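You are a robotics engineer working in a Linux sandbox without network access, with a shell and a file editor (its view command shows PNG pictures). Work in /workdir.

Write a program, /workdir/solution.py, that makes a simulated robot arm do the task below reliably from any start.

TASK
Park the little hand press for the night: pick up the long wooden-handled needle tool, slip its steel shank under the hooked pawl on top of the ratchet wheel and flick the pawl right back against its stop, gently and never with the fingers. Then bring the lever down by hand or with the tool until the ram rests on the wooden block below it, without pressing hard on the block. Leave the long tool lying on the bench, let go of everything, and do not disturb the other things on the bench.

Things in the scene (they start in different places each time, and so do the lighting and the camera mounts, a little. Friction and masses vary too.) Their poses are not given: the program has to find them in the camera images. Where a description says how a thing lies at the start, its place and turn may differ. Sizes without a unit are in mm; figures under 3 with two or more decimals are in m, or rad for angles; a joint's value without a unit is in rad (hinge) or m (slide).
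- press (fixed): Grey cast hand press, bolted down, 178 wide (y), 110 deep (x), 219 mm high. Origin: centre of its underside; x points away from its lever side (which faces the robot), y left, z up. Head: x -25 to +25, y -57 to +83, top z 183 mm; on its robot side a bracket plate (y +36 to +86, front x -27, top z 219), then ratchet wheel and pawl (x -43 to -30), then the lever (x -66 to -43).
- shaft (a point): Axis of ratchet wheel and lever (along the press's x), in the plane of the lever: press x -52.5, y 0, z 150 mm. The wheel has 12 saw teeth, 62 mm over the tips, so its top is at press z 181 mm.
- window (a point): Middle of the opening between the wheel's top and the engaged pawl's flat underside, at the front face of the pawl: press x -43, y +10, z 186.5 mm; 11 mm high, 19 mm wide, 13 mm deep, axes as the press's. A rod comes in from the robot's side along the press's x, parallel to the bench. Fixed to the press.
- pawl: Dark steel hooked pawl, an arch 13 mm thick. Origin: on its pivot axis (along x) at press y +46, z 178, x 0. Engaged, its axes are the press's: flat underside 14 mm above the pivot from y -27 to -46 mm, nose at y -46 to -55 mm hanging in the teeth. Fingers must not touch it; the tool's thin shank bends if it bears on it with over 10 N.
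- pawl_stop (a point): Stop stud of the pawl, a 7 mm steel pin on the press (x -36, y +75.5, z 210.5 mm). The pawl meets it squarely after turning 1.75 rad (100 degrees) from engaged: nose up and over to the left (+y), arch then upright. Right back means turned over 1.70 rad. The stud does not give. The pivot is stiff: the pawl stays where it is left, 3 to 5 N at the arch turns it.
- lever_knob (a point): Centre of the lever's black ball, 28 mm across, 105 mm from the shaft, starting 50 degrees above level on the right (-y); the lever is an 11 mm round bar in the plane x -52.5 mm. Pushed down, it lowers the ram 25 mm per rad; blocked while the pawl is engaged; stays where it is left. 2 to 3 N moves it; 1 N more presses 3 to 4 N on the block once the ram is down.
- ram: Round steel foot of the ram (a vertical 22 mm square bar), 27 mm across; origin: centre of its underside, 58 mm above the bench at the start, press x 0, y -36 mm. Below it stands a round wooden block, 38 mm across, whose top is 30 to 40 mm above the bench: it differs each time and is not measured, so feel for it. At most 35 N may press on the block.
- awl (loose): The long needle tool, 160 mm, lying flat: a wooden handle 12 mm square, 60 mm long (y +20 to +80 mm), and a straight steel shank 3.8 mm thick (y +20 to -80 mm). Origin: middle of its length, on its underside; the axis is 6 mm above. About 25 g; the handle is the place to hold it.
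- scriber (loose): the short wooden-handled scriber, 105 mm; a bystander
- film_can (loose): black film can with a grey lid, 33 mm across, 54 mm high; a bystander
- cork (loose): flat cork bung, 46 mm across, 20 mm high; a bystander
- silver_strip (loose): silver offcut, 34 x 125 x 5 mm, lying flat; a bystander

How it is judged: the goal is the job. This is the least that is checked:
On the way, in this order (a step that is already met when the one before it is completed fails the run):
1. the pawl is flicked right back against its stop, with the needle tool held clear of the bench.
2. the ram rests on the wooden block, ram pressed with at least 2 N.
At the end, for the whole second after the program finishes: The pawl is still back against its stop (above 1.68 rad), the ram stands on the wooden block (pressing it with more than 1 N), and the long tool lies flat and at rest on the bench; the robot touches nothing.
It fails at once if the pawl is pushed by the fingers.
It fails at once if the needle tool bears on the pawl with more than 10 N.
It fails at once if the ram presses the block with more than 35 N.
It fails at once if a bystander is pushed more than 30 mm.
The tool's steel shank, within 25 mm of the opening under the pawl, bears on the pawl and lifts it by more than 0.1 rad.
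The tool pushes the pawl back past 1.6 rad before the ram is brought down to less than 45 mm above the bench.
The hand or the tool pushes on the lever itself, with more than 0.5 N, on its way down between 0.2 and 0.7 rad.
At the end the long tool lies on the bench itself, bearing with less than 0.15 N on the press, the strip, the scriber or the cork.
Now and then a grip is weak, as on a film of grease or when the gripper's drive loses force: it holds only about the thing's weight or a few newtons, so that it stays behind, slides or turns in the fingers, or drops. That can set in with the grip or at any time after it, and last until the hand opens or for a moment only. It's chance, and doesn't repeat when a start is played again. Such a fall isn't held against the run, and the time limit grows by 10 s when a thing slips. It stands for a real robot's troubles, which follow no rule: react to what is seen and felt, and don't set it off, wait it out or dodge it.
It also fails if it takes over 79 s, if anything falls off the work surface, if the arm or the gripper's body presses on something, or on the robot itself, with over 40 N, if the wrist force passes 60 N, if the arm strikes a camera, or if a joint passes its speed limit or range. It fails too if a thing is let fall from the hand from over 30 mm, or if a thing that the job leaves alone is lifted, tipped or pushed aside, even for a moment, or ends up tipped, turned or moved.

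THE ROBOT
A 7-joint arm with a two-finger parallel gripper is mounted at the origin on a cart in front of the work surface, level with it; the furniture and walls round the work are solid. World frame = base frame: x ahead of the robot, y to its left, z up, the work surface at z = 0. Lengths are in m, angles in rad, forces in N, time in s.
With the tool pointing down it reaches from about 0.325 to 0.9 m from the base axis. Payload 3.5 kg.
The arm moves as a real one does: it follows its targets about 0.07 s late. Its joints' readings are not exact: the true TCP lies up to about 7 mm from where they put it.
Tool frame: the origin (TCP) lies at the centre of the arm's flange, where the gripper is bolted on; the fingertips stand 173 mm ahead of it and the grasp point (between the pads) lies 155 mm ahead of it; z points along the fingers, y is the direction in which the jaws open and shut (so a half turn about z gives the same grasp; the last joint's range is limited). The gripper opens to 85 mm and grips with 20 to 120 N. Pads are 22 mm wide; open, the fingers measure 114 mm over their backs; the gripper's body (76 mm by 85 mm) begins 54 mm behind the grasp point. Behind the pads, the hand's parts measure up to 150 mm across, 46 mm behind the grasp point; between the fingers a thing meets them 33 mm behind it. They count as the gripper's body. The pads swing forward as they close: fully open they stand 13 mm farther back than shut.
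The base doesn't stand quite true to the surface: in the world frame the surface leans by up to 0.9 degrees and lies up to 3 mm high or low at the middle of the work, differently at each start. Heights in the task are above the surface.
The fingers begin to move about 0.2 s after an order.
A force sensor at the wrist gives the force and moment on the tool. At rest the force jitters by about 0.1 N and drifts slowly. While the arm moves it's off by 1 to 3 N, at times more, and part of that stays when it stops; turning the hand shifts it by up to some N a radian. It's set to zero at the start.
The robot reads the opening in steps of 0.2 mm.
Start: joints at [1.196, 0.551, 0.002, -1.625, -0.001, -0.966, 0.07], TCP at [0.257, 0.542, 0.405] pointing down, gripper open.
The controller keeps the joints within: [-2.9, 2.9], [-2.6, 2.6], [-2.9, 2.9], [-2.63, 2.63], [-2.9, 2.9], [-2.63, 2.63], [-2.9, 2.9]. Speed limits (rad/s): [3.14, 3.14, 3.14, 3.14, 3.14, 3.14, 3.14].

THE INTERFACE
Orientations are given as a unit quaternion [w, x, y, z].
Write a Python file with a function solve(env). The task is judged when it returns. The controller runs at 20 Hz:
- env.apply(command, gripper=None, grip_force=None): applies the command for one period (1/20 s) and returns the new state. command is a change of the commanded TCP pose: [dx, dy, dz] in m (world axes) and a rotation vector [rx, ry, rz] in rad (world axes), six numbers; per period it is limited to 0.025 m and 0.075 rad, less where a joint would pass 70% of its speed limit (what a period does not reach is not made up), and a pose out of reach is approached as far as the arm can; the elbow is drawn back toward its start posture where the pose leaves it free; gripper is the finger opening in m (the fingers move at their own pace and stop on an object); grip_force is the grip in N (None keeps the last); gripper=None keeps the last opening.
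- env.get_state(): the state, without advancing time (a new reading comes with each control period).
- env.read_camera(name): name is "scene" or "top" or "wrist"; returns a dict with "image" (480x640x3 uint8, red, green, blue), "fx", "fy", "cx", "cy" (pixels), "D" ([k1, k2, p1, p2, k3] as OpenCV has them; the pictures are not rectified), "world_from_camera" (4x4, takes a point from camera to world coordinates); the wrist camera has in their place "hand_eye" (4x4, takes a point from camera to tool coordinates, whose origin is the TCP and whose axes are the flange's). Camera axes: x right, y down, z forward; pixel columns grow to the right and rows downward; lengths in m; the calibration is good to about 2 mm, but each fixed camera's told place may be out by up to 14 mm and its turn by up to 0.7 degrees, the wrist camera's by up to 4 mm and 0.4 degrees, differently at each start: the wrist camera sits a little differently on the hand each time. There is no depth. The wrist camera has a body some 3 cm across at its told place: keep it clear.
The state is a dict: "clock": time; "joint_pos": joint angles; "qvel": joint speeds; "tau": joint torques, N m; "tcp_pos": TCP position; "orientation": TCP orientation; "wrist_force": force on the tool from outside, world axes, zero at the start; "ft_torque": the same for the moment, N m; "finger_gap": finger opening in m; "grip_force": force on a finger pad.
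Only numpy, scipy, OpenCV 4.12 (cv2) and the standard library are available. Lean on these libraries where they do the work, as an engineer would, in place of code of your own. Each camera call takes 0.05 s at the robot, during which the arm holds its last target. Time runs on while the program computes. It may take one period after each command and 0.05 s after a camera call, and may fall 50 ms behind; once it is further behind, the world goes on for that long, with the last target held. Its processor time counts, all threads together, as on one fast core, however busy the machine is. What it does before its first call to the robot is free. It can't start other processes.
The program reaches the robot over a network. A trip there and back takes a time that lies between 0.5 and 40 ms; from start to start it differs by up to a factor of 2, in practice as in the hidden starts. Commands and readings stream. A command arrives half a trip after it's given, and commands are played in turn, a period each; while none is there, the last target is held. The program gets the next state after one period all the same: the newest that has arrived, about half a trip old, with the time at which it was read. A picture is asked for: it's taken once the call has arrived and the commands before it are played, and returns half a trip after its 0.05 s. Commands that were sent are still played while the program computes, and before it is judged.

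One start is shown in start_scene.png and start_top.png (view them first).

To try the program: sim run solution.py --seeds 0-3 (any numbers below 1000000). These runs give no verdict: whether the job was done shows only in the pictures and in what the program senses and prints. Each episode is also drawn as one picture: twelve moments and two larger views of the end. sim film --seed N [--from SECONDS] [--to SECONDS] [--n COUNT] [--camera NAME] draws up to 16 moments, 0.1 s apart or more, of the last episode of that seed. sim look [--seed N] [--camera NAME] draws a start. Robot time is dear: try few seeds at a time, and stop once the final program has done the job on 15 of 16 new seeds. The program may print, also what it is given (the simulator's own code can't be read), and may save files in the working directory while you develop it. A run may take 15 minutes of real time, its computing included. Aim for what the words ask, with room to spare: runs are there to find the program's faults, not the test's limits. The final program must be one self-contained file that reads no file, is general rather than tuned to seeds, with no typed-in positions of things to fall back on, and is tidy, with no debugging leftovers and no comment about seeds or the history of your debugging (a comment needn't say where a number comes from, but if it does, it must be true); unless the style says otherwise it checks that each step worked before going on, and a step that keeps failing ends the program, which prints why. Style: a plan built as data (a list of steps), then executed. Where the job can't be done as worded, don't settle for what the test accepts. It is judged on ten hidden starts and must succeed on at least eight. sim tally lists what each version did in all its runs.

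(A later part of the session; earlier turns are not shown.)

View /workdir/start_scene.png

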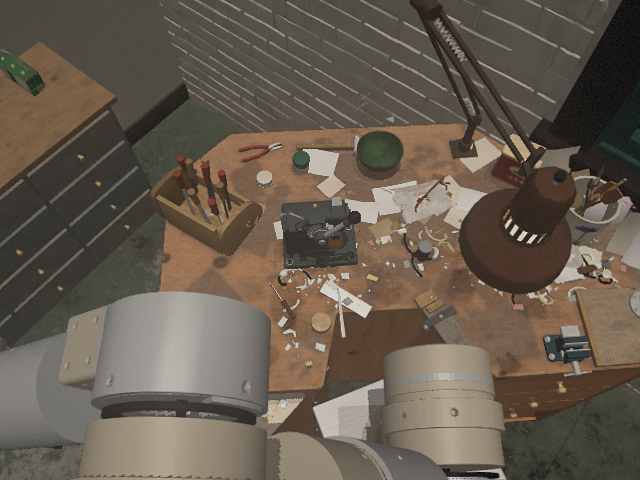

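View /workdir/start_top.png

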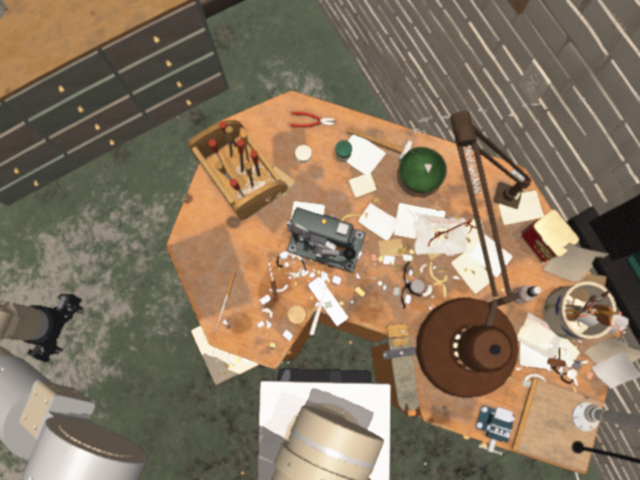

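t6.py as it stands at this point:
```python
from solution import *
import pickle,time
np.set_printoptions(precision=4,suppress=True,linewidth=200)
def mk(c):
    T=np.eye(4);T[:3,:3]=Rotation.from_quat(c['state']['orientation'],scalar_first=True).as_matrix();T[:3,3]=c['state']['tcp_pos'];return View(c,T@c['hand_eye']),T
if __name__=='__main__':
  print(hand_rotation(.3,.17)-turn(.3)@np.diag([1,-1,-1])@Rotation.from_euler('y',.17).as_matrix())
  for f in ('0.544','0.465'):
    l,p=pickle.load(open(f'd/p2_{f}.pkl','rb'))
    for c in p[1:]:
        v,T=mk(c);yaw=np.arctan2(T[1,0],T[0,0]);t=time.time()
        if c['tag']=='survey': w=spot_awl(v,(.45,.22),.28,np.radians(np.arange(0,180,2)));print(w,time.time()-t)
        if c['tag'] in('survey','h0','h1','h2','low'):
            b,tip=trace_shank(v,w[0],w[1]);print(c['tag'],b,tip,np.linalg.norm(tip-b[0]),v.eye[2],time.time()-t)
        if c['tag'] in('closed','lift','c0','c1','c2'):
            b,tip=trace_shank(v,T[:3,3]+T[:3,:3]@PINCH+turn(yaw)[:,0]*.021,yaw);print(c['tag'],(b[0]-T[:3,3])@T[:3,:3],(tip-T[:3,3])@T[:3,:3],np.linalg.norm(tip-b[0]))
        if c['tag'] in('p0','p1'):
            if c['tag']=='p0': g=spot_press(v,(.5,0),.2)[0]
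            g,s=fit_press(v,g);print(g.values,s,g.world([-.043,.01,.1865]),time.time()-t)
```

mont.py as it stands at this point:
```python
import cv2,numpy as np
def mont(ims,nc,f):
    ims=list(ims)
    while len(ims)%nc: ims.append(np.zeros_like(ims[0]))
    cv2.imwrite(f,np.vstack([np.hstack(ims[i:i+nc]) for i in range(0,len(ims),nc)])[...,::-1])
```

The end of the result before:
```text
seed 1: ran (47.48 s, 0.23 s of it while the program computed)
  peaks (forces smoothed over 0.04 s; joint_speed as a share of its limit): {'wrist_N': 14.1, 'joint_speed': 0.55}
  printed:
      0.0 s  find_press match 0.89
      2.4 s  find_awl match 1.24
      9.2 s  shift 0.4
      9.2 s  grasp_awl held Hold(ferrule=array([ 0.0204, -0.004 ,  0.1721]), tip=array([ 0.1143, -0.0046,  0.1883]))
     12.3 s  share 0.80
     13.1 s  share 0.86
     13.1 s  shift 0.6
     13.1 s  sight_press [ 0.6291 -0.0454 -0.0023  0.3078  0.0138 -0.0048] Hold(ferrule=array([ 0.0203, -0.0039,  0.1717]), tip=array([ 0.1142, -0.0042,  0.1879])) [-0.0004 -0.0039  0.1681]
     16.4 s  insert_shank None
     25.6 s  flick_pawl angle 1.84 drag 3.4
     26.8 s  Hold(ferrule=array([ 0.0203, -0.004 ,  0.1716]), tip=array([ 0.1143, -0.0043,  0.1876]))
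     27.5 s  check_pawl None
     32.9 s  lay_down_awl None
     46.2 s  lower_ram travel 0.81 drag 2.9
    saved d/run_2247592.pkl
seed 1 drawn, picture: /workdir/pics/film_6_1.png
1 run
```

```bash
cd /workdir; cat > an.py <<'E'
import sys,pickle
from t6 import *
from mont import *
def load(f): return pickle.load(open(f,'rb'))
def rows(l,step,ev=1,last=30):
    L=[s for s in l if s['step']==step];T0=L[0]['ft_torque']
    for i,s in enumerate(L):
        if i%ev and i<len(L)-last: continue
        P=Pose(s['press']);R=Rotation.from_quat(s['orientation'],scalar_first=True).as_matrix()
        q=P.local(s['tcp_pos']+R@s['point']);c=P.local(s['cp']+R@s['point'])
        f=(s['wrist_force']-s['zero'])@P.rotation
        d=q-PIVOT;ang=np.arctan2(d[2],-d[1])-np.arctan2(.0121,.038)
        if step=='lower_ram': d=q-SHAFT-(0,.004,.005);ang=LEVER_START-(np.arctan2(d[2],-d[1])-np.arctan2(14,105))
        print(f"{s['clock']:.2f}",(q*1000).round(1),((c-q)*1000).round(1),f'{ang:.3f}',f.round(1),f'{np.linalg.norm(f):.1f}',((s['ft_torque']-T0)@P.rotation).round(2),round(s['grip_force']))
if __name__=='__main__':
    l,p=load(sys.argv[1])
    rows(l,'insert_shank',6,0);print();rows(l,'flick_pawl',3,45);print();rows(l,'lower_ram',6,65)
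    mont([c['image'] for c in p[1:]],3,'m.png')
E
python3 an.py d/run_2247592.pkl
```

View /workdir/m.png

View /workdir/pics/film_6_1.png

```text
13.18 [-23.2  28.3 267.4] [-0.7 -0.7 -0.6] 1.067 [-2.6 -0.8 -0.2] 2.8 [0. 0. 0.] 98
13.47 [-45.   15.4 250. ] [-5.7 -3.6 -5. ] 0.861 [-3.3 -1.2 -0.3] 3.6 [-0.01  0.02  0.  ] 98
13.78 [-56.1   7.  217.8] [  1.    0.7 -10.4] 0.487 [-2.2 -1.2  0.1] 2.6 [ 0.   -0.    0.01] 98
14.07 [-55.3   8.  183.1] [0.4 0.3 2.1] -0.174 [-2.6 -0.8 -1.1] 3.0 [-0.    0.03  0.  ] 98
14.38 [-53.7   7.7 186. ] [2.2 0.  0. ] -0.102 [-0.5  0.  -0.1] 0.5 [-0.    0.02 -0.  ] 98
14.68 [-49.2   8.4 185.4] [ 1.  -0.3  0.4] -0.114 [-0.   0.  -0.4] 0.4 [0.   0.01 0.  ] 98
14.97 [-46.2   8.3 185.3] [ 0.9 -0.2  0.5] -0.118 [-0.2 -0.  -0.2] 0.3 [0.   0.01 0.  ] 98
15.28 [-43.2   8.2 185.2] [ 0.9 -0.1  0.6] -0.119 [-0.3  0.2 -0.4] 0.5 [-0.    0.01  0.  ] 98
15.57 [-40.2   8.2 185.2] [ 0.9 -0.1  0.6] -0.120 [-0.3 -0.1 -0.4] 0.5 [-0.    0.01 -0.  ] 98
15.88 [-37.2   8.2 185.2] [ 0.9 -0.1  0.6] -0.120 [-0.4 -0.1 -0.4] 0.6 [-0.    0.01  0.  ] 98
16.18 [-34.2   8.2 185.2] [ 0.4 -0.1  0.6] -0.119 [-0.4  0.1 -0.2] 0.4 [-0.01  0.01  0.  ] 98

16.43 [-33.7   8.1 184.9] [-0.1 -1.   1. ] -0.127 [ 0.  -0.2 -0.1] 0.2 [0. 0. 0.] 98
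16.57 [-34.3   7.  185.5] [0.4 0.2 1.3] -0.119 [-0.2  0.1 -0.3] 0.4 [0.01 0.03 0.  ] 98
16.73 [-33.9   7.4 187. ] [0.2 0.1 0.9] -0.080 [-0.   0.2 -0.1] 0.2 [-0.  0.  0.] 98
16.88 [-33.8   7.7 188. ] [0.1 0.1 0.8] -0.053 [ 0.   0.  -0.2] 0.2 [0.   0.   0.01] 98
17.02 [-33.9   8.  188.8] [0.2 0.  0.9] -0.031 [-0.1 -0.  -0.1] 0.1 [-0.  0.  0.] 98
17.18 [-34.    8.3 189.7] [0.2 0.  0.9] -0.008 [ 0.2  0.1 -0.2] 0.3 [ 0.01  0.   -0.  ] 98
17.32 [-34.1   8.6 190.5] [0.3 0.  1. ] 0.014 [ 0.1 -0.1 -0.9] 0.9 [-0.01  0.08 -0.01] 98
17.48 [-34.2   9.  191.2] [0.3 0.  1.1] 0.035 [ 0.5 -0.3 -1.6] 1.7 [-0.06  0.17 -0.03] 98
17.62 [-34.2   9.3 192. ] [0.4 0.2 1.6] 0.057 [ 0.7 -0.3 -2.7] 2.8 [-0.06  0.26 -0.04] 98
17.77 [-34.9  10.  193.8] [0.9 0.6 2. ] 0.105 [ 0.4 -0.2 -3.4] 3.4 [-0.06  0.43 -0.03] 98
17.93 [-34.8  11.4 196.2] [0.9 0.4 1.8] 0.176 [ 0.1 -0.8 -3.1] 3.3 [-0.18  0.49 -0.14] 98
18.07 [-34.6  13.2 198.4] [0.6 0.2 1.8] 0.247 [-0.5 -0.6 -3.1] 3.2 [-0.15  0.65 -0.11] 98
18.23 [-34.3  14.7 200.6] [0.4 0.3 1.6] 0.316 [-0.9 -0.8 -3.4] 3.6 [-0.11  0.69 -0.08] 98
18.38 [-34.2  16.  202.7] [0.3 0.5 1.5] 0.380 [-0.8 -0.9 -3.5] 3.6 [-0.13  0.7  -0.1 ] 98
18.52 [-34.   17.3 204.8] [0.2 0.7 1.3] 0.443 [-0.9 -0.8 -3.3] 3.5 [-0.18  0.69 -0.13] 98
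18.68 [-33.6  18.8 206.9] [-0.   0.9  1. ] 0.507 [-0.7 -1.5 -3.4] 3.8 [-0.23  0.66 -0.18] 98
18.82 [-33.3  20.6 208.7] [-0.2  1.1  0.9] 0.572 [-0.2 -1.6 -3.1] 3.5 [-0.28  0.56 -0.2 ] 98
18.98 [-33.3  22.7 210.2] [-0.2  1.   0.9] 0.636 [ 0.4 -1.7 -3. ] 3.4 [-0.32  0.39 -0.25] 98
19.12 [-33.3  24.8 211.6] [-0.2  1.   0.9] 0.700 [ 0.7 -2.2 -3.2] 3.9 [-0.36  0.26 -0.28] 98
19.27 [-33.6  27.  212.7] [0.  1.1 0.8] 0.762 [ 1.2 -2.4 -2.7] 3.8 [-0.41  0.22 -0.31] 98
19.43 [-33.8  29.3 213.7] [0.1 1.1 0.8] 0.826 [ 1.2 -2.5 -2.4] 3.6 [-0.44  0.19 -0.34] 98
19.57 [-33.8  31.7 214.6] [0.2 1.1 0.8] 0.890 [ 1.1 -2.5 -2.4] 3.6 [-0.46  0.17 -0.36] 98
19.73 [-33.9  34.1 215.4] [0.2 1.1 0.8] 0.955 [ 0.7 -2.5 -2.3] 3.5 [-0.48  0.16 -0.37] 98
19.88 [-33.9  36.6 216.1] [0.2 1.1 0.7] 1.020 [ 1.  -2.8 -2.2] 3.7 [-0.5   0.15 -0.39] 98
20.02 [-34.   39.1 216.6] [0.3 1.1 0.7] 1.085 [ 0.9 -2.7 -2.1] 3.5 [-0.54  0.12 -0.4 ] 98
20.18 [-34.2  41.7 216.8] [0.4 1.  0.6] 1.153 [ 0.8 -2.7 -1.4] 3.1 [-0.55  0.08 -0.42] 98
20.32 [-34.2  44.2 217. ] [0.4 1.  0.6] 1.216 [ 0.7 -3.  -1.8] 3.5 [-0.56  0.13 -0.43] 98
20.48 [-34.1  46.7 217.1] [0.3 1.  0.5] 1.280 [ 0.7 -3.1 -1.8] 3.7 [-0.58  0.14 -0.44] 98
20.62 [-34.1  49.2 217. ] [0.3 1.  0.4] 1.343 [ 0.3 -3.6 -1.7] 3.9 [-0.59  0.15 -0.46] 98
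20.77 [-34.1  51.6 216.7] [0.3 1.1 0.4] 1.407 [ 0.4 -3.3 -1.5] 3.6 [-0.63  0.16 -0.48] 98
20.93 [-34.   54.1 216.3] [0.3 1.  0.3] 1.471 [ 0.3 -3.5 -1.5] 3.8 [-0.63  0.15 -0.48] 98
21.07 [-34.   56.6 215.8] [0.2 1.  0.2] 1.535 [ 0.1 -3.5 -1.1] 3.7 [-0.65  0.13 -0.49] 98
21.23 [-34.   58.1 215.4] [0.2 0.  0.4] 1.576 [ 0.4 -3.2 -1.1] 3.5 [-0.58  0.08 -0.45] 98
21.38 [-34.   58.2 215.3] [0.3 0.2 0.4] 1.579 [ 0.3 -3.5 -0.9] 3.6 [-0.62  0.08 -0.48] 98
21.52 [-34.   58.6 215.1] [0.3 0.3 0.4] 1.589 [ 0.5 -3.3 -0.8] 3.4 [-0.62  0.04 -0.48] 98
21.68 [-34.  59. 215.] [0.3 0.3 0.4] 1.600 [ 0.7 -3.3 -0.8] 3.5 [-0.63  0.01 -0.48] 98
21.82 [-34.   59.4 214.9] [0.3 0.3 0.4] 1.611 [ 0.9 -3.2 -0.5] 3.4 [-0.62 -0.03 -0.47] 98
21.98 [-34.   59.8 214.7] [0.3 0.3 0.4] 1.623 [ 0.7 -3.2 -0.6] 3.3 [-0.61 -0.07 -0.46] 98
22.12 [-34.1  60.3 214.6] [0.3 0.3 0.4] 1.636 [ 0.8 -3.2 -0.5] 3.3 [-0.6  -0.08 -0.47] 98
22.27 [-34.   61.  214.3] [0.3 0.2 0.4] 1.654 [ 0.8 -3.4 -0.3] 3.5 [-0.61 -0.06 -0.46] 98
22.43 [-34.   61.5 214.1] [0.3 0.1 0.4] 1.667 [ 0.7 -3.3 -0.5] 3.4 [-0.62 -0.04 -0.47] 98
22.57 [-34.   61.9 214. ] [0.3 0.1 0.4] 1.679 [ 0.7 -3.1 -0.4] 3.2 [-0.63 -0.04 -0.48] 98
22.73 [-34.   62.4 213.8] [0.3 0.1 0.3] 1.691 [ 0.6 -3.3 -0.4] 3.4 [-0.62 -0.02 -0.48] 98
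22.88 [-34.   62.8 213.6] [0.3 0.1 0.3] 1.703 [ 0.6 -3.2 -0.2] 3.2 [-0.62 -0.01 -0.48] 98
23.02 [-34.   63.2 213.5] [0.3 0.1 0.3] 1.714 [ 0.4 -3.2 -0.3] 3.2 [-0.64  0.   -0.49] 98
23.18 [-34.   63.6 213.3] [0.3 0.1 0.3] 1.726 [ 0.5 -3.2 -0.3] 3.3 [-0.64  0.02 -0.48] 98
23.32 [-34.   64.1 213. ] [0.3 0.1 0.4] 1.740 [ 0.3 -3.2 -0.3] 3.2 [-0.63 -0.01 -0.48] 98
23.43 [-34.   64.4 212.8] [0.2 0.1 0.4] 1.749 [ 0.4 -3.2 -0.2] 3.2 [-0.63 -0.   -0.48] 98
23.48 [-34.   64.5 212.7] [0.2 0.1 0.4] 1.753 [ 0.4 -3.3 -0.2] 3.3 [-0.63 -0.   -0.48] 98
23.52 [-34.   64.7 212.6] [0.2 0.1 0.4] 1.757 [ 0.4 -3.2 -0.2] 3.2 [-0.63 -0.01 -0.48] 98
23.57 [-34.   64.8 212.6] [0.2 0.1 0.4] 1.761 [ 0.4 -3.2 -0.2] 3.2 [-0.63 -0.01 -0.48] 98
23.62 [-34.   64.9 212.5] [0.2 0.1 0.4] 1.765 [ 0.4 -3.3 -0.1] 3.3 [-0.63 -0.01 -0.48] 98
23.68 [-34.   65.1 212.4] [0.2 0.1 0.4] 1.769 [ 0.4 -3.3 -0.1] 3.3 [-0.63 -0.02 -0.48] 98
23.73 [-34.   65.2 212.3] [0.2 0.1 0.4] 1.773 [ 0.4 -3.2 -0.3] 3.3 [-0.63 -0.02 -0.48] 98
23.77 [-34.   65.3 212.3] [0.2 0.1 0.4] 1.777 [ 0.5 -3.3 -0.2] 3.3 [-0.64 -0.02 -0.48] 98
23.82 [-34.   65.5 212.2] [0.2 0.1 0.4] 1.781 [ 0.7 -3.5 -0.3] 3.6 [-0.64 -0.03 -0.49] 98
23.88 [-34.   65.6 212.1] [0.2 0.1 0.4] 1.785 [ 0.6 -3.3 -0.2] 3.3 [-0.65 -0.02 -0.49] 98
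23.93 [-34.   65.8 212. ] [0.2 0.1 0.4] 1.789 [ 0.5 -3.4 -0.3] 3.4 [-0.64 -0.03 -0.49] 98
23.98 [-34.   65.9 211.9] [0.2 0.1 0.4] 1.793 [ 0.6 -3.2 -0.2] 3.3 [-0.63 -0.04 -0.48] 98
24.02 [-34.   66.1 211.9] [0.2 0.1 0.4] 1.798 [ 0.6 -3.1 -0.2] 3.2 [-0.63 -0.03 -0.47] 98
24.07 [-34.   66.1 211.8] [0.2 0.1 0.4] 1.800 [ 0.3 -3.4 -0.1] 3.4 [-0.66 -0.03 -0.5 ] 98
24.12 [-34.   66.2 211.7] [0.2 0.1 0.4] 1.802 [ 0.3 -3.7  0. ] 3.7 [-0.69 -0.03 -0.53] 98
24.18 [-34.   66.3 211.7] [0.2 0.2 0.4] 1.805 [ 0.2 -3.7  0.3] 3.7 [-0.72 -0.03 -0.55] 98
24.23 [-33.9  66.4 211.6] [0.2 0.2 0.4] 1.808 [ 0.2 -3.8  0.2] 3.8 [-0.75 -0.03 -0.57] 98
24.27 [-33.9  66.5 211.5] [0.2 0.2 0.4] 1.810 [ 0.1 -4.1  0.5] 4.1 [-0.78 -0.04 -0.6 ] 98
24.32 [-33.9  66.6 211.5] [0.2 0.2 0.4] 1.813 [ 0.1 -4.2  0.4] 4.2 [-0.81 -0.04 -0.63] 99
24.38 [-33.9  66.7 211.4] [0.2 0.3 0.3] 1.816 [ 0.  -4.4  0.5] 4.4 [-0.85 -0.05 -0.64] 99
24.43 [-33.9  66.8 211.3] [0.2 0.3 0.3] 1.819 [ 0.  -4.6  0.4] 4.6 [-0.87 -0.05 -0.67] 99
24.48 [-33.9  66.9 211.3] [0.2 0.3 0.3] 1.823 [-0.1 -4.8  0.5] 4.8 [-0.91 -0.06 -0.69] 99
24.52 [-33.9  67.  211.2] [0.2 0.3 0.3] 1.826 [ 0.  -4.9  0.5] 4.9 [-0.95 -0.06 -0.72] 99
24.57 [-33.9  67.1 211.1] [0.2 0.4 0.3] 1.829 [-0.2 -5.1  0.6] 5.2 [-0.98 -0.07 -0.74] 99
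24.62 [-33.9  67.2 211. ] [0.2 0.4 0.3] 1.832 [-0.2 -5.1  0.7] 5.2 [-1.02 -0.08 -0.78] 99
24.68 [-33.9  67.2 211. ] [0.2 0.4 0.3] 1.835 [-0.1 -5.3  0.8] 5.4 [-1.04 -0.07 -0.8 ] 99
24.73 [-33.9  67.3 210.9] [0.2 0.4 0.3] 1.838 [-0.2 -5.4  1.1] 5.6 [-1.07 -0.07 -0.82] 99
24.77 [-33.9  67.4 210.8] [0.2 0.3 0.4] 1.840 [-0.1 -5.7  1.1] 5.8 [-1.1  -0.07 -0.85] 99
24.82 [-33.9  67.5 210.8] [0.2 0.3 0.4] 1.842 [-0.3 -5.6  1.1] 5.8 [-1.13 -0.08 -0.85] 99
24.88 [-33.9  67.4 210.8] [0.2 0.3 0.4] 1.842 [-0.4 -5.6  1.1] 5.8 [-1.1  -0.08 -0.84] 99
24.93 [-33.9  67.5 210.8] [0.2 0.3 0.4] 1.842 [-0.4 -5.6  1.1] 5.7 [-1.1  -0.07 -0.84] 99
24.98 [-33.9  67.4 210.8] [0.2 0.3 0.4] 1.842 [-0.4 -5.6  1.1] 5.8 [-1.1  -0.08 -0.85] 99
25.02 [-33.9  67.5 210.8] [0.2 0.3 0.4] 1.842 [-0.3 -5.7  1.2] 5.8 [-1.1  -0.08 -0.85] 99
25.07 [-33.9  67.4 210.8] [ 0.2 -0.5  0.8] 1.842 [-0.3 -5.7  1.2] 5.8 [-1.11 -0.08 -0.84] 99
25.12 [-33.9  67.5 210.8] [ 0.2 -2.2  1.8] 1.842 [-0.1 -5.4  1. ] 5.5 [-1.09 -0.11 -0.85] 99
25.18 [-34.   67.1 211. ] [ 0.2 -3.3  2.5] 1.831 [ 1.2 -4.   0.8] 4.2 [-0.81 -0.28 -0.63] 99
25.23 [-34.2  66.1 211.4] [ 0.2 -2.8  2.4] 1.805 [ 0.6 -2.5  0.3] 2.6 [-0.47 -0.15 -0.37] 98
25.27 [-34.4  65.2 212. ] [ 0.3 -1.7  1.7] 1.777 [ 0.3 -1.1  0.1] 1.1 [-0.18  0.01 -0.12] 98
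25.32 [-34.4  64.8 212.4] [-1.  -1.2  1.3] 1.763 [ 0.4 -0.4  0.2] 0.6 [-0.04  0.   -0.02] 98
25.38 [-34.6  64.9 212.6] [-3.8 -1.2  1.2] 1.762 [ 0.7  0.  -0.2] 0.8 [-0.03 -0.05 -0.03] 98
25.43 [-36.1  64.9 212.7] [-6.5 -1.2  1.1] 1.761 [ 1.  -0.2  0.3] 1.1 [-0.05 -0.1  -0.04] 98
25.48 [-39.8  65.1 212.7] [-7.3 -1.3  1.1] 1.765 [ 1.1 -0.5  0.1] 1.2 [-0.09 -0.09 -0.06] 98
25.52 [-45.   65.1 212.6] [-6.2 -1.4  1.1] 1.767 [ 0.2 -0.2 -0.7] 0.7 [0.01 0.01 0.  ] 98
25.57 [-50.2  64.7 212.9] [-3.8 -1.2  0.8] 1.754 [-0.5  0.2  0. ] 0.6 [0.   0.04 0.  ] 98
25.62 [-53.9  64.  213.4] [-0.6 -0.8  0.4] 1.734 [-0.5 -0.3 -0.3] 0.7 [-0.01  0.07  0.  ] 98

32.96 [-96.2 203.3  77.8] [-0.9  0.2 -0.1] 3.777 [-0.1  0.1  0.3] 0.4 [0. 0. 0.] 0
33.26 [-98.1 203.6 107. ] [ 0.4 -0.2 19.1] 3.911 [ 0.7 -0.4  0.6] 1.0 [-0.01  0.    0.  ] 0
33.56 [-98.3 203.1 200.3] [ 0.3 -0.3 20.8] -1.913 [-0.7  1.5 -0.4] 1.7 [0.   0.01 0.01] 0
33.86 [-98.  199.1 282.3] [ 0.6 -4.9  6. ] -1.558 [-0.1  0.6  1.3] 1.5 [0.05 0.03 0.  ] 0
34.16 [-94.4 170.6 294.4] [  1.8 -10.   -2.5] -1.440 [-1.1  0.  -0.2] 1.1 [0.04 0.06 0.02] 0
34.46 [-85.3 123.4 294.1] [  2.9 -12.4  -2.2] -1.275 [-0.8 -0.3 -0.2] 0.9 [0.06 0.08 0.02] 0
34.76 [-74.   68.1 293.7] [  3.5 -13.1  -1.9] -0.999 [-2.6 -2.   0.1] 3.3 [0.09 0.09 0.03] 0
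35.06 [-63.9  15.  292.9] [  3.3 -11.8  -1.4] -0.645 [-1.8 -1.4 -0.2] 2.3 [0.12 0.07 0.02] 0
35.36 [-56.2 -24.7 292.1] [ 1.8 -7.5 -0.7] -0.359 [-2.4 -0.5 -0.2] 2.5 [0.11 0.05 0.02] 0
35.66 [-52.3 -41.6 285.3] [ -0.   -0.1 -10.9] -0.229 [-2.2 -1.5  1.5] 3.0 [ 0.09 -0.    0.02] 0
35.96 [-53.3 -40.5 252.9] [-0.1 -0.6  1.2] -0.139 [-2.9 -0.7 -0.2] 3.0 [0.14 0.05 0.02] 0
36.33 [-51.9 -41.5 254.7] [-0.4 -0.7 -1.3] -0.138 [0.5 0.1 0.3] 0.6 [0.15 0.01 0.02] 0
36.62 [-52.7 -43.8 251.6] [ 0.1 -0.5 -0.1] -0.106 [ 0.  0. -0.] 0.0 [0.14 0.04 0.02] 0
36.92 [-52.8 -46.  249.6] [ 0.1 -0.6 -0. ] -0.080 [ 0.1 -0.1  0.2] 0.2 [0.13 0.04 0.01] 0
37.23 [-52.8 -48.3 247.7] [ 0.1 -0.6 -0. ] -0.052 [0.1 0.  0.1] 0.2 [0.13 0.04 0.02] 0
37.52 [-52.7 -50.6 245.8] [ 0.1 -0.6 -0. ] -0.024 [0.3 0.1 0. ] 0.3 [0.14 0.04 0.02] 0
37.83 [-52.8 -52.8 243.8] [ 0.1 -0.7  0. ] 0.003 [0.1 0.5 0.7] 0.9 [0.23 0.04 0.01] 0
38.12 [-52.7 -55.  242.3] [ 0.1 -1.  -0.1] 0.029 [-0.5  2.4  2.6] 3.5 [0.59 0.13 0.03] 2
38.42 [-52.7 -58.4 240.2] [ 0.2 -2.4 -1.5] 0.067 [-0.4  3.7  1.3] 3.9 [0.83 0.17 0.03] 1
38.73 [-52.8 -66.2 233.7] [ 0.2 -1.6 -0.9] 0.163 [-0.3  3.   1.9] 3.6 [0.72 0.08 0.03] 1
39.02 [-52.9 -72.7 227.4] [ 0.2 -1.5 -1. ] 0.249 [-0.9  3.6  1.5] 4.0 [0.78 0.2  0.02] 1
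39.33 [-52.9 -78.7 220.5] [ 0.2 -1.4 -1.1] 0.335 [-1.1  4.   1.3] 4.3 [0.81 0.28 0.03] 1
39.62 [-52.9 -84.  213.1] [ 0.2 -1.2 -1.2] 0.422 [-1.1  3.4  1.7] 3.9 [0.82 0.33 0.03] 1
39.92 [-52.8 -88.9 205.5] [ 0.2 -1.  -1.4] 0.508 [-1.5  3.1  1.9] 3.9 [0.81 0.36 0.03] 1
40.23 [-52.8 -92.9 197.3] [ 0.2 -0.8 -1.5] 0.593 [-1.4  3.5  2. ] 4.3 [0.75 0.37 0.02] 1
40.52 [-52.5 -94.5 194.3] [-0.   0.1  0.1] 0.626 [-0.9  1.9  2.4] 3.2 [0.48 0.27 0.02] 1
40.83 [-52.6 -94.8 193.3] [ 0.1 -0.1 -0.3] 0.636 [-0.7  1.7  2.7] 3.3 [0.44 0.23 0.02] 1
41.12 [-52.6 -95.3 191.7] [ 0.1 -0.1 -0.1] 0.651 [-0.3  1.1  3. ] 3.2 [0.35 0.19 0.02] 1
41.42 [-52.6 -95.8 190.2] [ 0.1 -0.1 -0. ] 0.666 [-0.5  0.7  3.3] 3.4 [0.26 0.14 0.02] 1
41.73 [-52.6 -96.3 188.7] [ 0.1 -0.1  0. ] 0.681 [-0.4  0.5  3.3] 3.4 [0.18 0.1  0.01] 2
42.02 [-52.7 -96.8 187.3] [ 0.1 -0.1  0. ] 0.695 [-0.1  0.2  3.3] 3.3 [0.12 0.08 0.02] 2
42.33 [-52.7 -97.2 185.8] [ 0.1 -0.1  0. ] 0.709 [ 0.1 -0.2  3.4] 3.4 [0.08 0.06 0.01] 2
42.62 [-52.7 -97.6 184.4] [ 0.1 -0.1  0. ] 0.724 [ 0.1 -0.3  3.3] 3.3 [0.03 0.04 0.02] 2
42.92 [-52.7 -98.  182.9] [ 0.1 -0.1  0. ] 0.738 [-0.1 -0.7  3.3] 3.4 [-0.01  0.02  0.01] 2
42.98 [-52.7 -98.1 182.7] [ 0.1 -0.1  0. ] 0.740 [ 0.1 -0.6  3.4] 3.4 [-0.01  0.02  0.01] 2
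43.02 [-52.7 -98.1 182.4] [ 0.1 -0.1  0. ] 0.743 [-0.1 -0.7  3.4] 3.5 [-0.01  0.02  0.02] 2
43.08 [-52.7 -98.2 182.2] [ 0.1 -0.1  0. ] 0.745 [-0.  -0.8  3.3] 3.4 [-0.03  0.03  0.01] 2
43.12 [-52.7 -98.3 181.9] [ 0.1 -0.1  0. ] 0.748 [-0.2 -0.6  3.4] 3.4 [-0.03  0.02  0.02] 2
43.17 [-52.7 -98.3 181.7] [ 0.1 -0.1  0. ] 0.750 [ 0.1 -0.5  3.4] 3.5 [-0.03  0.02  0.02] 2
43.23 [-52.7 -98.4 181.5] [ 0.1 -0.1  0. ] 0.752 [-0.1 -0.5  3.3] 3.3 [-0.04  0.02  0.02] 2
43.27 [-52.7 -98.4 181.2] [ 0.1 -0.1  0. ] 0.755 [ 0.  -0.8  3.4] 3.5 [-0.05  0.02  0.01] 2
43.33 [-52.7 -98.5 181. ] [ 0.1 -0.1  0.1] 0.757 [ 0.1 -0.8  3.3] 3.4 [-0.06  0.02  0.02] 2
43.38 [-52.7 -98.6 180.7] [ 0.1 -0.1  0. ] 0.760 [ 0.1 -0.8  3.5] 3.6 [-0.06  0.01  0.02] 2
43.42 [-52.7 -98.6 180.5] [ 0.1 -0.1  0. ] 0.762 [ 0.2 -0.8  3.4] 3.5 [-0.06  0.01  0.01] 2
43.48 [-52.7 -98.7 180.2] [ 0.1 -0.1  0.1] 0.764 [ 0.2 -0.7  3.5] 3.6 [-0.06  0.    0.02] 2
43.52 [-52.7 -98.7 180. ] [ 0.1 -0.1  0.1] 0.767 [ 0.2 -0.8  3.4] 3.5 [-0.07  0.01  0.02] 2
43.58 [-52.7 -98.8 179.7] [ 0.1 -0.1  0.1] 0.769 [ 0.3 -0.9  3.4] 3.5 [-0.08  0.01  0.02] 2
43.62 [-52.7 -98.9 179.5] [ 0.1 -0.1  0.1] 0.772 [ 0.4 -0.9  3.4] 3.5 [-0.08  0.01  0.02] 2
43.67 [-52.7 -98.9 179.2] [ 0.1 -0.1  0.1] 0.774 [ 0.2 -1.   3.4] 3.6 [-0.08  0.    0.01] 2
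43.73 [-52.7 -99.  179. ] [ 0.1 -0.1  0.1] 0.776 [ 0.3 -1.1  3.2] 3.4 [-0.09 -0.    0.01] 2
43.77 [-52.7 -99.  178.7] [ 0.1 -0.1  0.1] 0.779 [ 0.3 -1.   3.4] 3.5 [-0.09 -0.    0.01] 2
43.83 [-52.7 -99.1 178.5] [ 0.1 -0.1  0.1] 0.781 [ 0.5 -1.2  3.3] 3.6 [-0.09 -0.01  0.01] 2
43.88 [-52.7 -99.1 178.3] [ 0.1 -0.1  0.1] 0.783 [ 0.3 -1.2  3.4] 3.7 [-0.09 -0.    0.01] 2
43.92 [-52.7 -99.2 178. ] [ 0.1 -0.1  0.1] 0.786 [ 0.3 -1.3  3.5] 3.8 [-0.1  -0.01  0.01] 2
43.98 [-52.7 -99.2 177.8] [ 0.1 -0.1  0.1] 0.788 [ 0.3 -1.2  3.4] 3.7 [-0.11 -0.    0.02] 2
44.02 [-52.7 -99.3 177.5] [ 0.1 -0.1  0.1] 0.791 [ 0.4 -1.1  3.6] 3.8 [-0.11 -0.01  0.01] 2
44.08 [-52.7 -99.4 177.3] [ 0.1 -0.1  0.1] 0.793 [ 0.2 -1.3  3.5] 3.8 [-0.11 -0.01  0.01] 2
44.12 [-52.7 -99.4 177. ] [ 0.1 -0.1  0.1] 0.795 [ 0.3 -1.2  3.5] 3.7 [-0.11 -0.02  0.01] 2
44.17 [-52.7 -99.5 176.8] [ 0.1 -0.1  0.1] 0.798 [ 0.3 -1.2  3.5] 3.7 [-0.12 -0.02  0.01] 2
44.23 [-52.7 -99.5 176.5] [ 0.1 -0.1  0.1] 0.800 [ 0.2 -1.2  3.5] 3.7 [-0.13 -0.01  0.02] 2
44.27 [-52.7 -99.6 176.3] [ 0.1 -0.1  0.1] 0.803 [ 0.2 -1.1  3.4] 3.5 [-0.13 -0.01  0.02] 2
44.33 [-52.7 -99.6 176. ] [ 0.1 -0.1  0.1] 0.805 [ 0.3 -1.2  3.3] 3.5 [-0.13 -0.02  0.01] 2
44.38 [-52.7 -99.7 175.9] [ 0.1 -0.1 -0. ] 0.806 [ 0.1 -0.8  5.1] 5.1 [-0.05  0.02  0.01] 3
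44.42 [-52.7 -99.7 175.8] [ 0.1 -0.2 -0.2] 0.807 [-0.2 -0.5  6. ] 6.0 [-0.01  0.07  0.01] 3
44.48 [-52.7 -99.7 175.7] [ 0.1 -0.2 -0.3] 0.808 [-0.3 -0.2  7.2] 7.2 [0.05 0.1  0.02] 4
44.52 [-52.7 -99.8 175.6] [ 0.1 -0.1 -0.3] 0.809 [-0.5  0.1  8.3] 8.3 [0.12 0.13 0.01] 4
44.58 [-52.7 -99.8 175.6] [ 0.1 -0.1 -0.2] 0.810 [-0.5  0.   8.6] 8.6 [0.13 0.14 0.02] 4
44.62 [-52.7 -99.8 175.6] [ 0.1 -0.1 -0.2] 0.810 [-0.5 -0.   8.6] 8.6 [0.14 0.15 0.02] 4
44.67 [-52.7 -99.8 175.5] [ 0.1 -0.1 -0.2] 0.810 [-0.5  0.1  8.8] 8.8 [0.13 0.16 0.02] 4
44.73 [-52.7 -99.8 175.5] [ 0.1 -0.1 -0.2] 0.810 [-0.6  0.1  8.9] 8.9 [0.15 0.15 0.01] 4
44.77 [-52.7 -99.8 175.5] [ 0.  -0.1 -0.2] 0.810 [-0.6  0.1  8.9] 8.9 [0.15 0.16 0.02] 5
44.83 [-52.7 -99.8 175.5] [ 0.  -0.1 -0.2] 0.810 [-0.7  0.2  9.2] 9.3 [0.15 0.16 0.02] 5
44.88 [-52.7 -99.8 175.5] [ 0.  -0.1 -0.2] 0.810 [-0.7  0.2  9.3] 9.3 [0.15 0.16 0.01] 5
44.92 [-52.7 -99.8 175.5] [ 0.  -0.1 -0.1] 0.810 [-0.7  0.2  9.3] 9.4 [0.16 0.16 0.01] 5
44.98 [-52.7 -99.8 175.5] [ 0.  -0.1 -0.1] 0.810 [-0.7  0.2  9.5] 9.6 [0.16 0.17 0.02] 5
45.02 [-52.7 -99.8 175.5] [ 0.  -0.1 -0. ] 0.810 [-0.6  0.3  9.8] 9.8 [0.16 0.17 0.02] 5
45.08 [-52.7 -99.8 175.5] [ 0.  -0.1  0.2] 0.811 [-0.7  0.3  9.8] 9.8 [0.17 0.18 0.01] 5
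45.12 [-52.7 -99.8 175.5] [-0.  -0.1  0.5] 0.811 [-0.8  0.4  9.9] 10.0 [0.18 0.19 0.01] 5
45.17 [-52.7 -99.8 175.5] [-0.  -0.1  0.9] 0.811 [-0.9  0.3  9.7] 9.7 [0.17 0.21 0.02] 5
45.23 [-52.7 -99.8 175.6] [ 0.  -0.1  1.3] 0.810 [-0.7 -0.   8.2] 8.3 [0.14 0.17 0.02] 4
45.27 [-52.7 -99.7 175.7] [ 0.  -0.2  1.6] 0.808 [-0.1 -0.3  6.2] 6.2 [0.04 0.08 0.02] 3
45.33 [-52.7 -99.7 175.9] [ 0.1 -0.2  1.9] 0.806 [ 0.4 -0.9  4.1] 4.2 [-0.05 -0.03  0.02] 2
45.38 [-52.8 -99.6 176.1] [ 0.1 -0.3  2.2] 0.804 [ 1.  -1.4  2.4] 2.9 [-0.14 -0.13  0.02] 1
45.42 [-53.1 -99.2 176.3] [ 0.3 -0.5  2.5] 0.802 [ 0.6 -0.5  0.9] 1.2 [ 0.04 -0.06  0.02] 0
45.48 [-53.7 -98.6 176.4] [ 0.6 -0.9  2.6] 0.799 [-0.1  0.2  0.1] 0.3 [0.15 0.07 0.02] 0
45.52 [-53.7 -98.6 176.9] [ 0.6 -0.9  2.4] 0.795 [ 0.   0.  -0.2] 0.2 [0.14 0.05 0.02] 0
45.58 [-53.4 -98.9 177.6] [ 0.4 -0.7  1.8] 0.789 [ 0.1 -0.2  0.1] 0.3 [0.13 0.04 0.02] 0
45.62 [-53.2 -99.2 178.1] [ 0.3 -0.5  1.2] 0.785 [-0.1 -0.3  0.2] 0.3 [0.14 0.04 0.01] 0
45.67 [-53.1 -99.4 178.4] [ 0.3 -0.4  2.4] 0.782 [ 0.1 -0.3  0. ] 0.3 [0.12 0.04 0.02] 0
45.73 [-53.4 -99.2 178.9] [ 0.3 -0.5  5.9] 0.778 [ 0.  -0.4 -0.8] 0.9 [0.12 0.03 0.01] 0
45.77 [-54.  -98.8 180.8] [ 0.5 -0.7  9.9] 0.759 [ 0.  -0.  -1.3] 1.3 [0.14 0.05 0.02] 0
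45.83 [-54.3 -98.7 185.5] [ 0.6 -0.7 12.4] 0.716 [ 0.   0.  -1.4] 1.4 [0.14 0.06 0.02] 0
45.88 [-54.  -99.1 193. ] [ 0.4 -0.5 13. ] 0.652 [-0.5 -0.4 -0.8] 1.0 [0.14 0.05 0.02] 0
45.92 [-53.5 -99.7 202. ] [ 0.1 -0.2 12.3] 0.580 [ 0.4  0.  -0.3] 0.5 [0.13 0.04 0.03] 0
45.98 [ -53.1 -100.1  211.4] [-0.  -0.1 10.9] 0.509 [ 0.5 -0.9  0.1] 1.0 [0.13 0.04 0.02] 0
46.02 [ -53.  -100.4  220.4] [-0.1 -0.   9. ] 0.446 [ 0.2 -0.   0.2] 0.3 [0.15 0.05 0.01] 0
46.08 [ -52.9 -100.5  228.4] [-0.   0.   6.5] 0.393 [0.2 0.4 0.3] 0.6 [0.14 0.05 0.02] 0
46.12 [ -52.8 -100.7  235.1] [-0.   0.1  3.3] 0.352 [0.5 0.3 0.7] 0.9 [0.15 0.05 0.02] 0
46.17 [ -52.6 -100.8  239.7] [-0.   0.1 -0.4] 0.326 [-0.3 -0.1  0.7] 0.8 [0.14 0.05 0.01] 0
```

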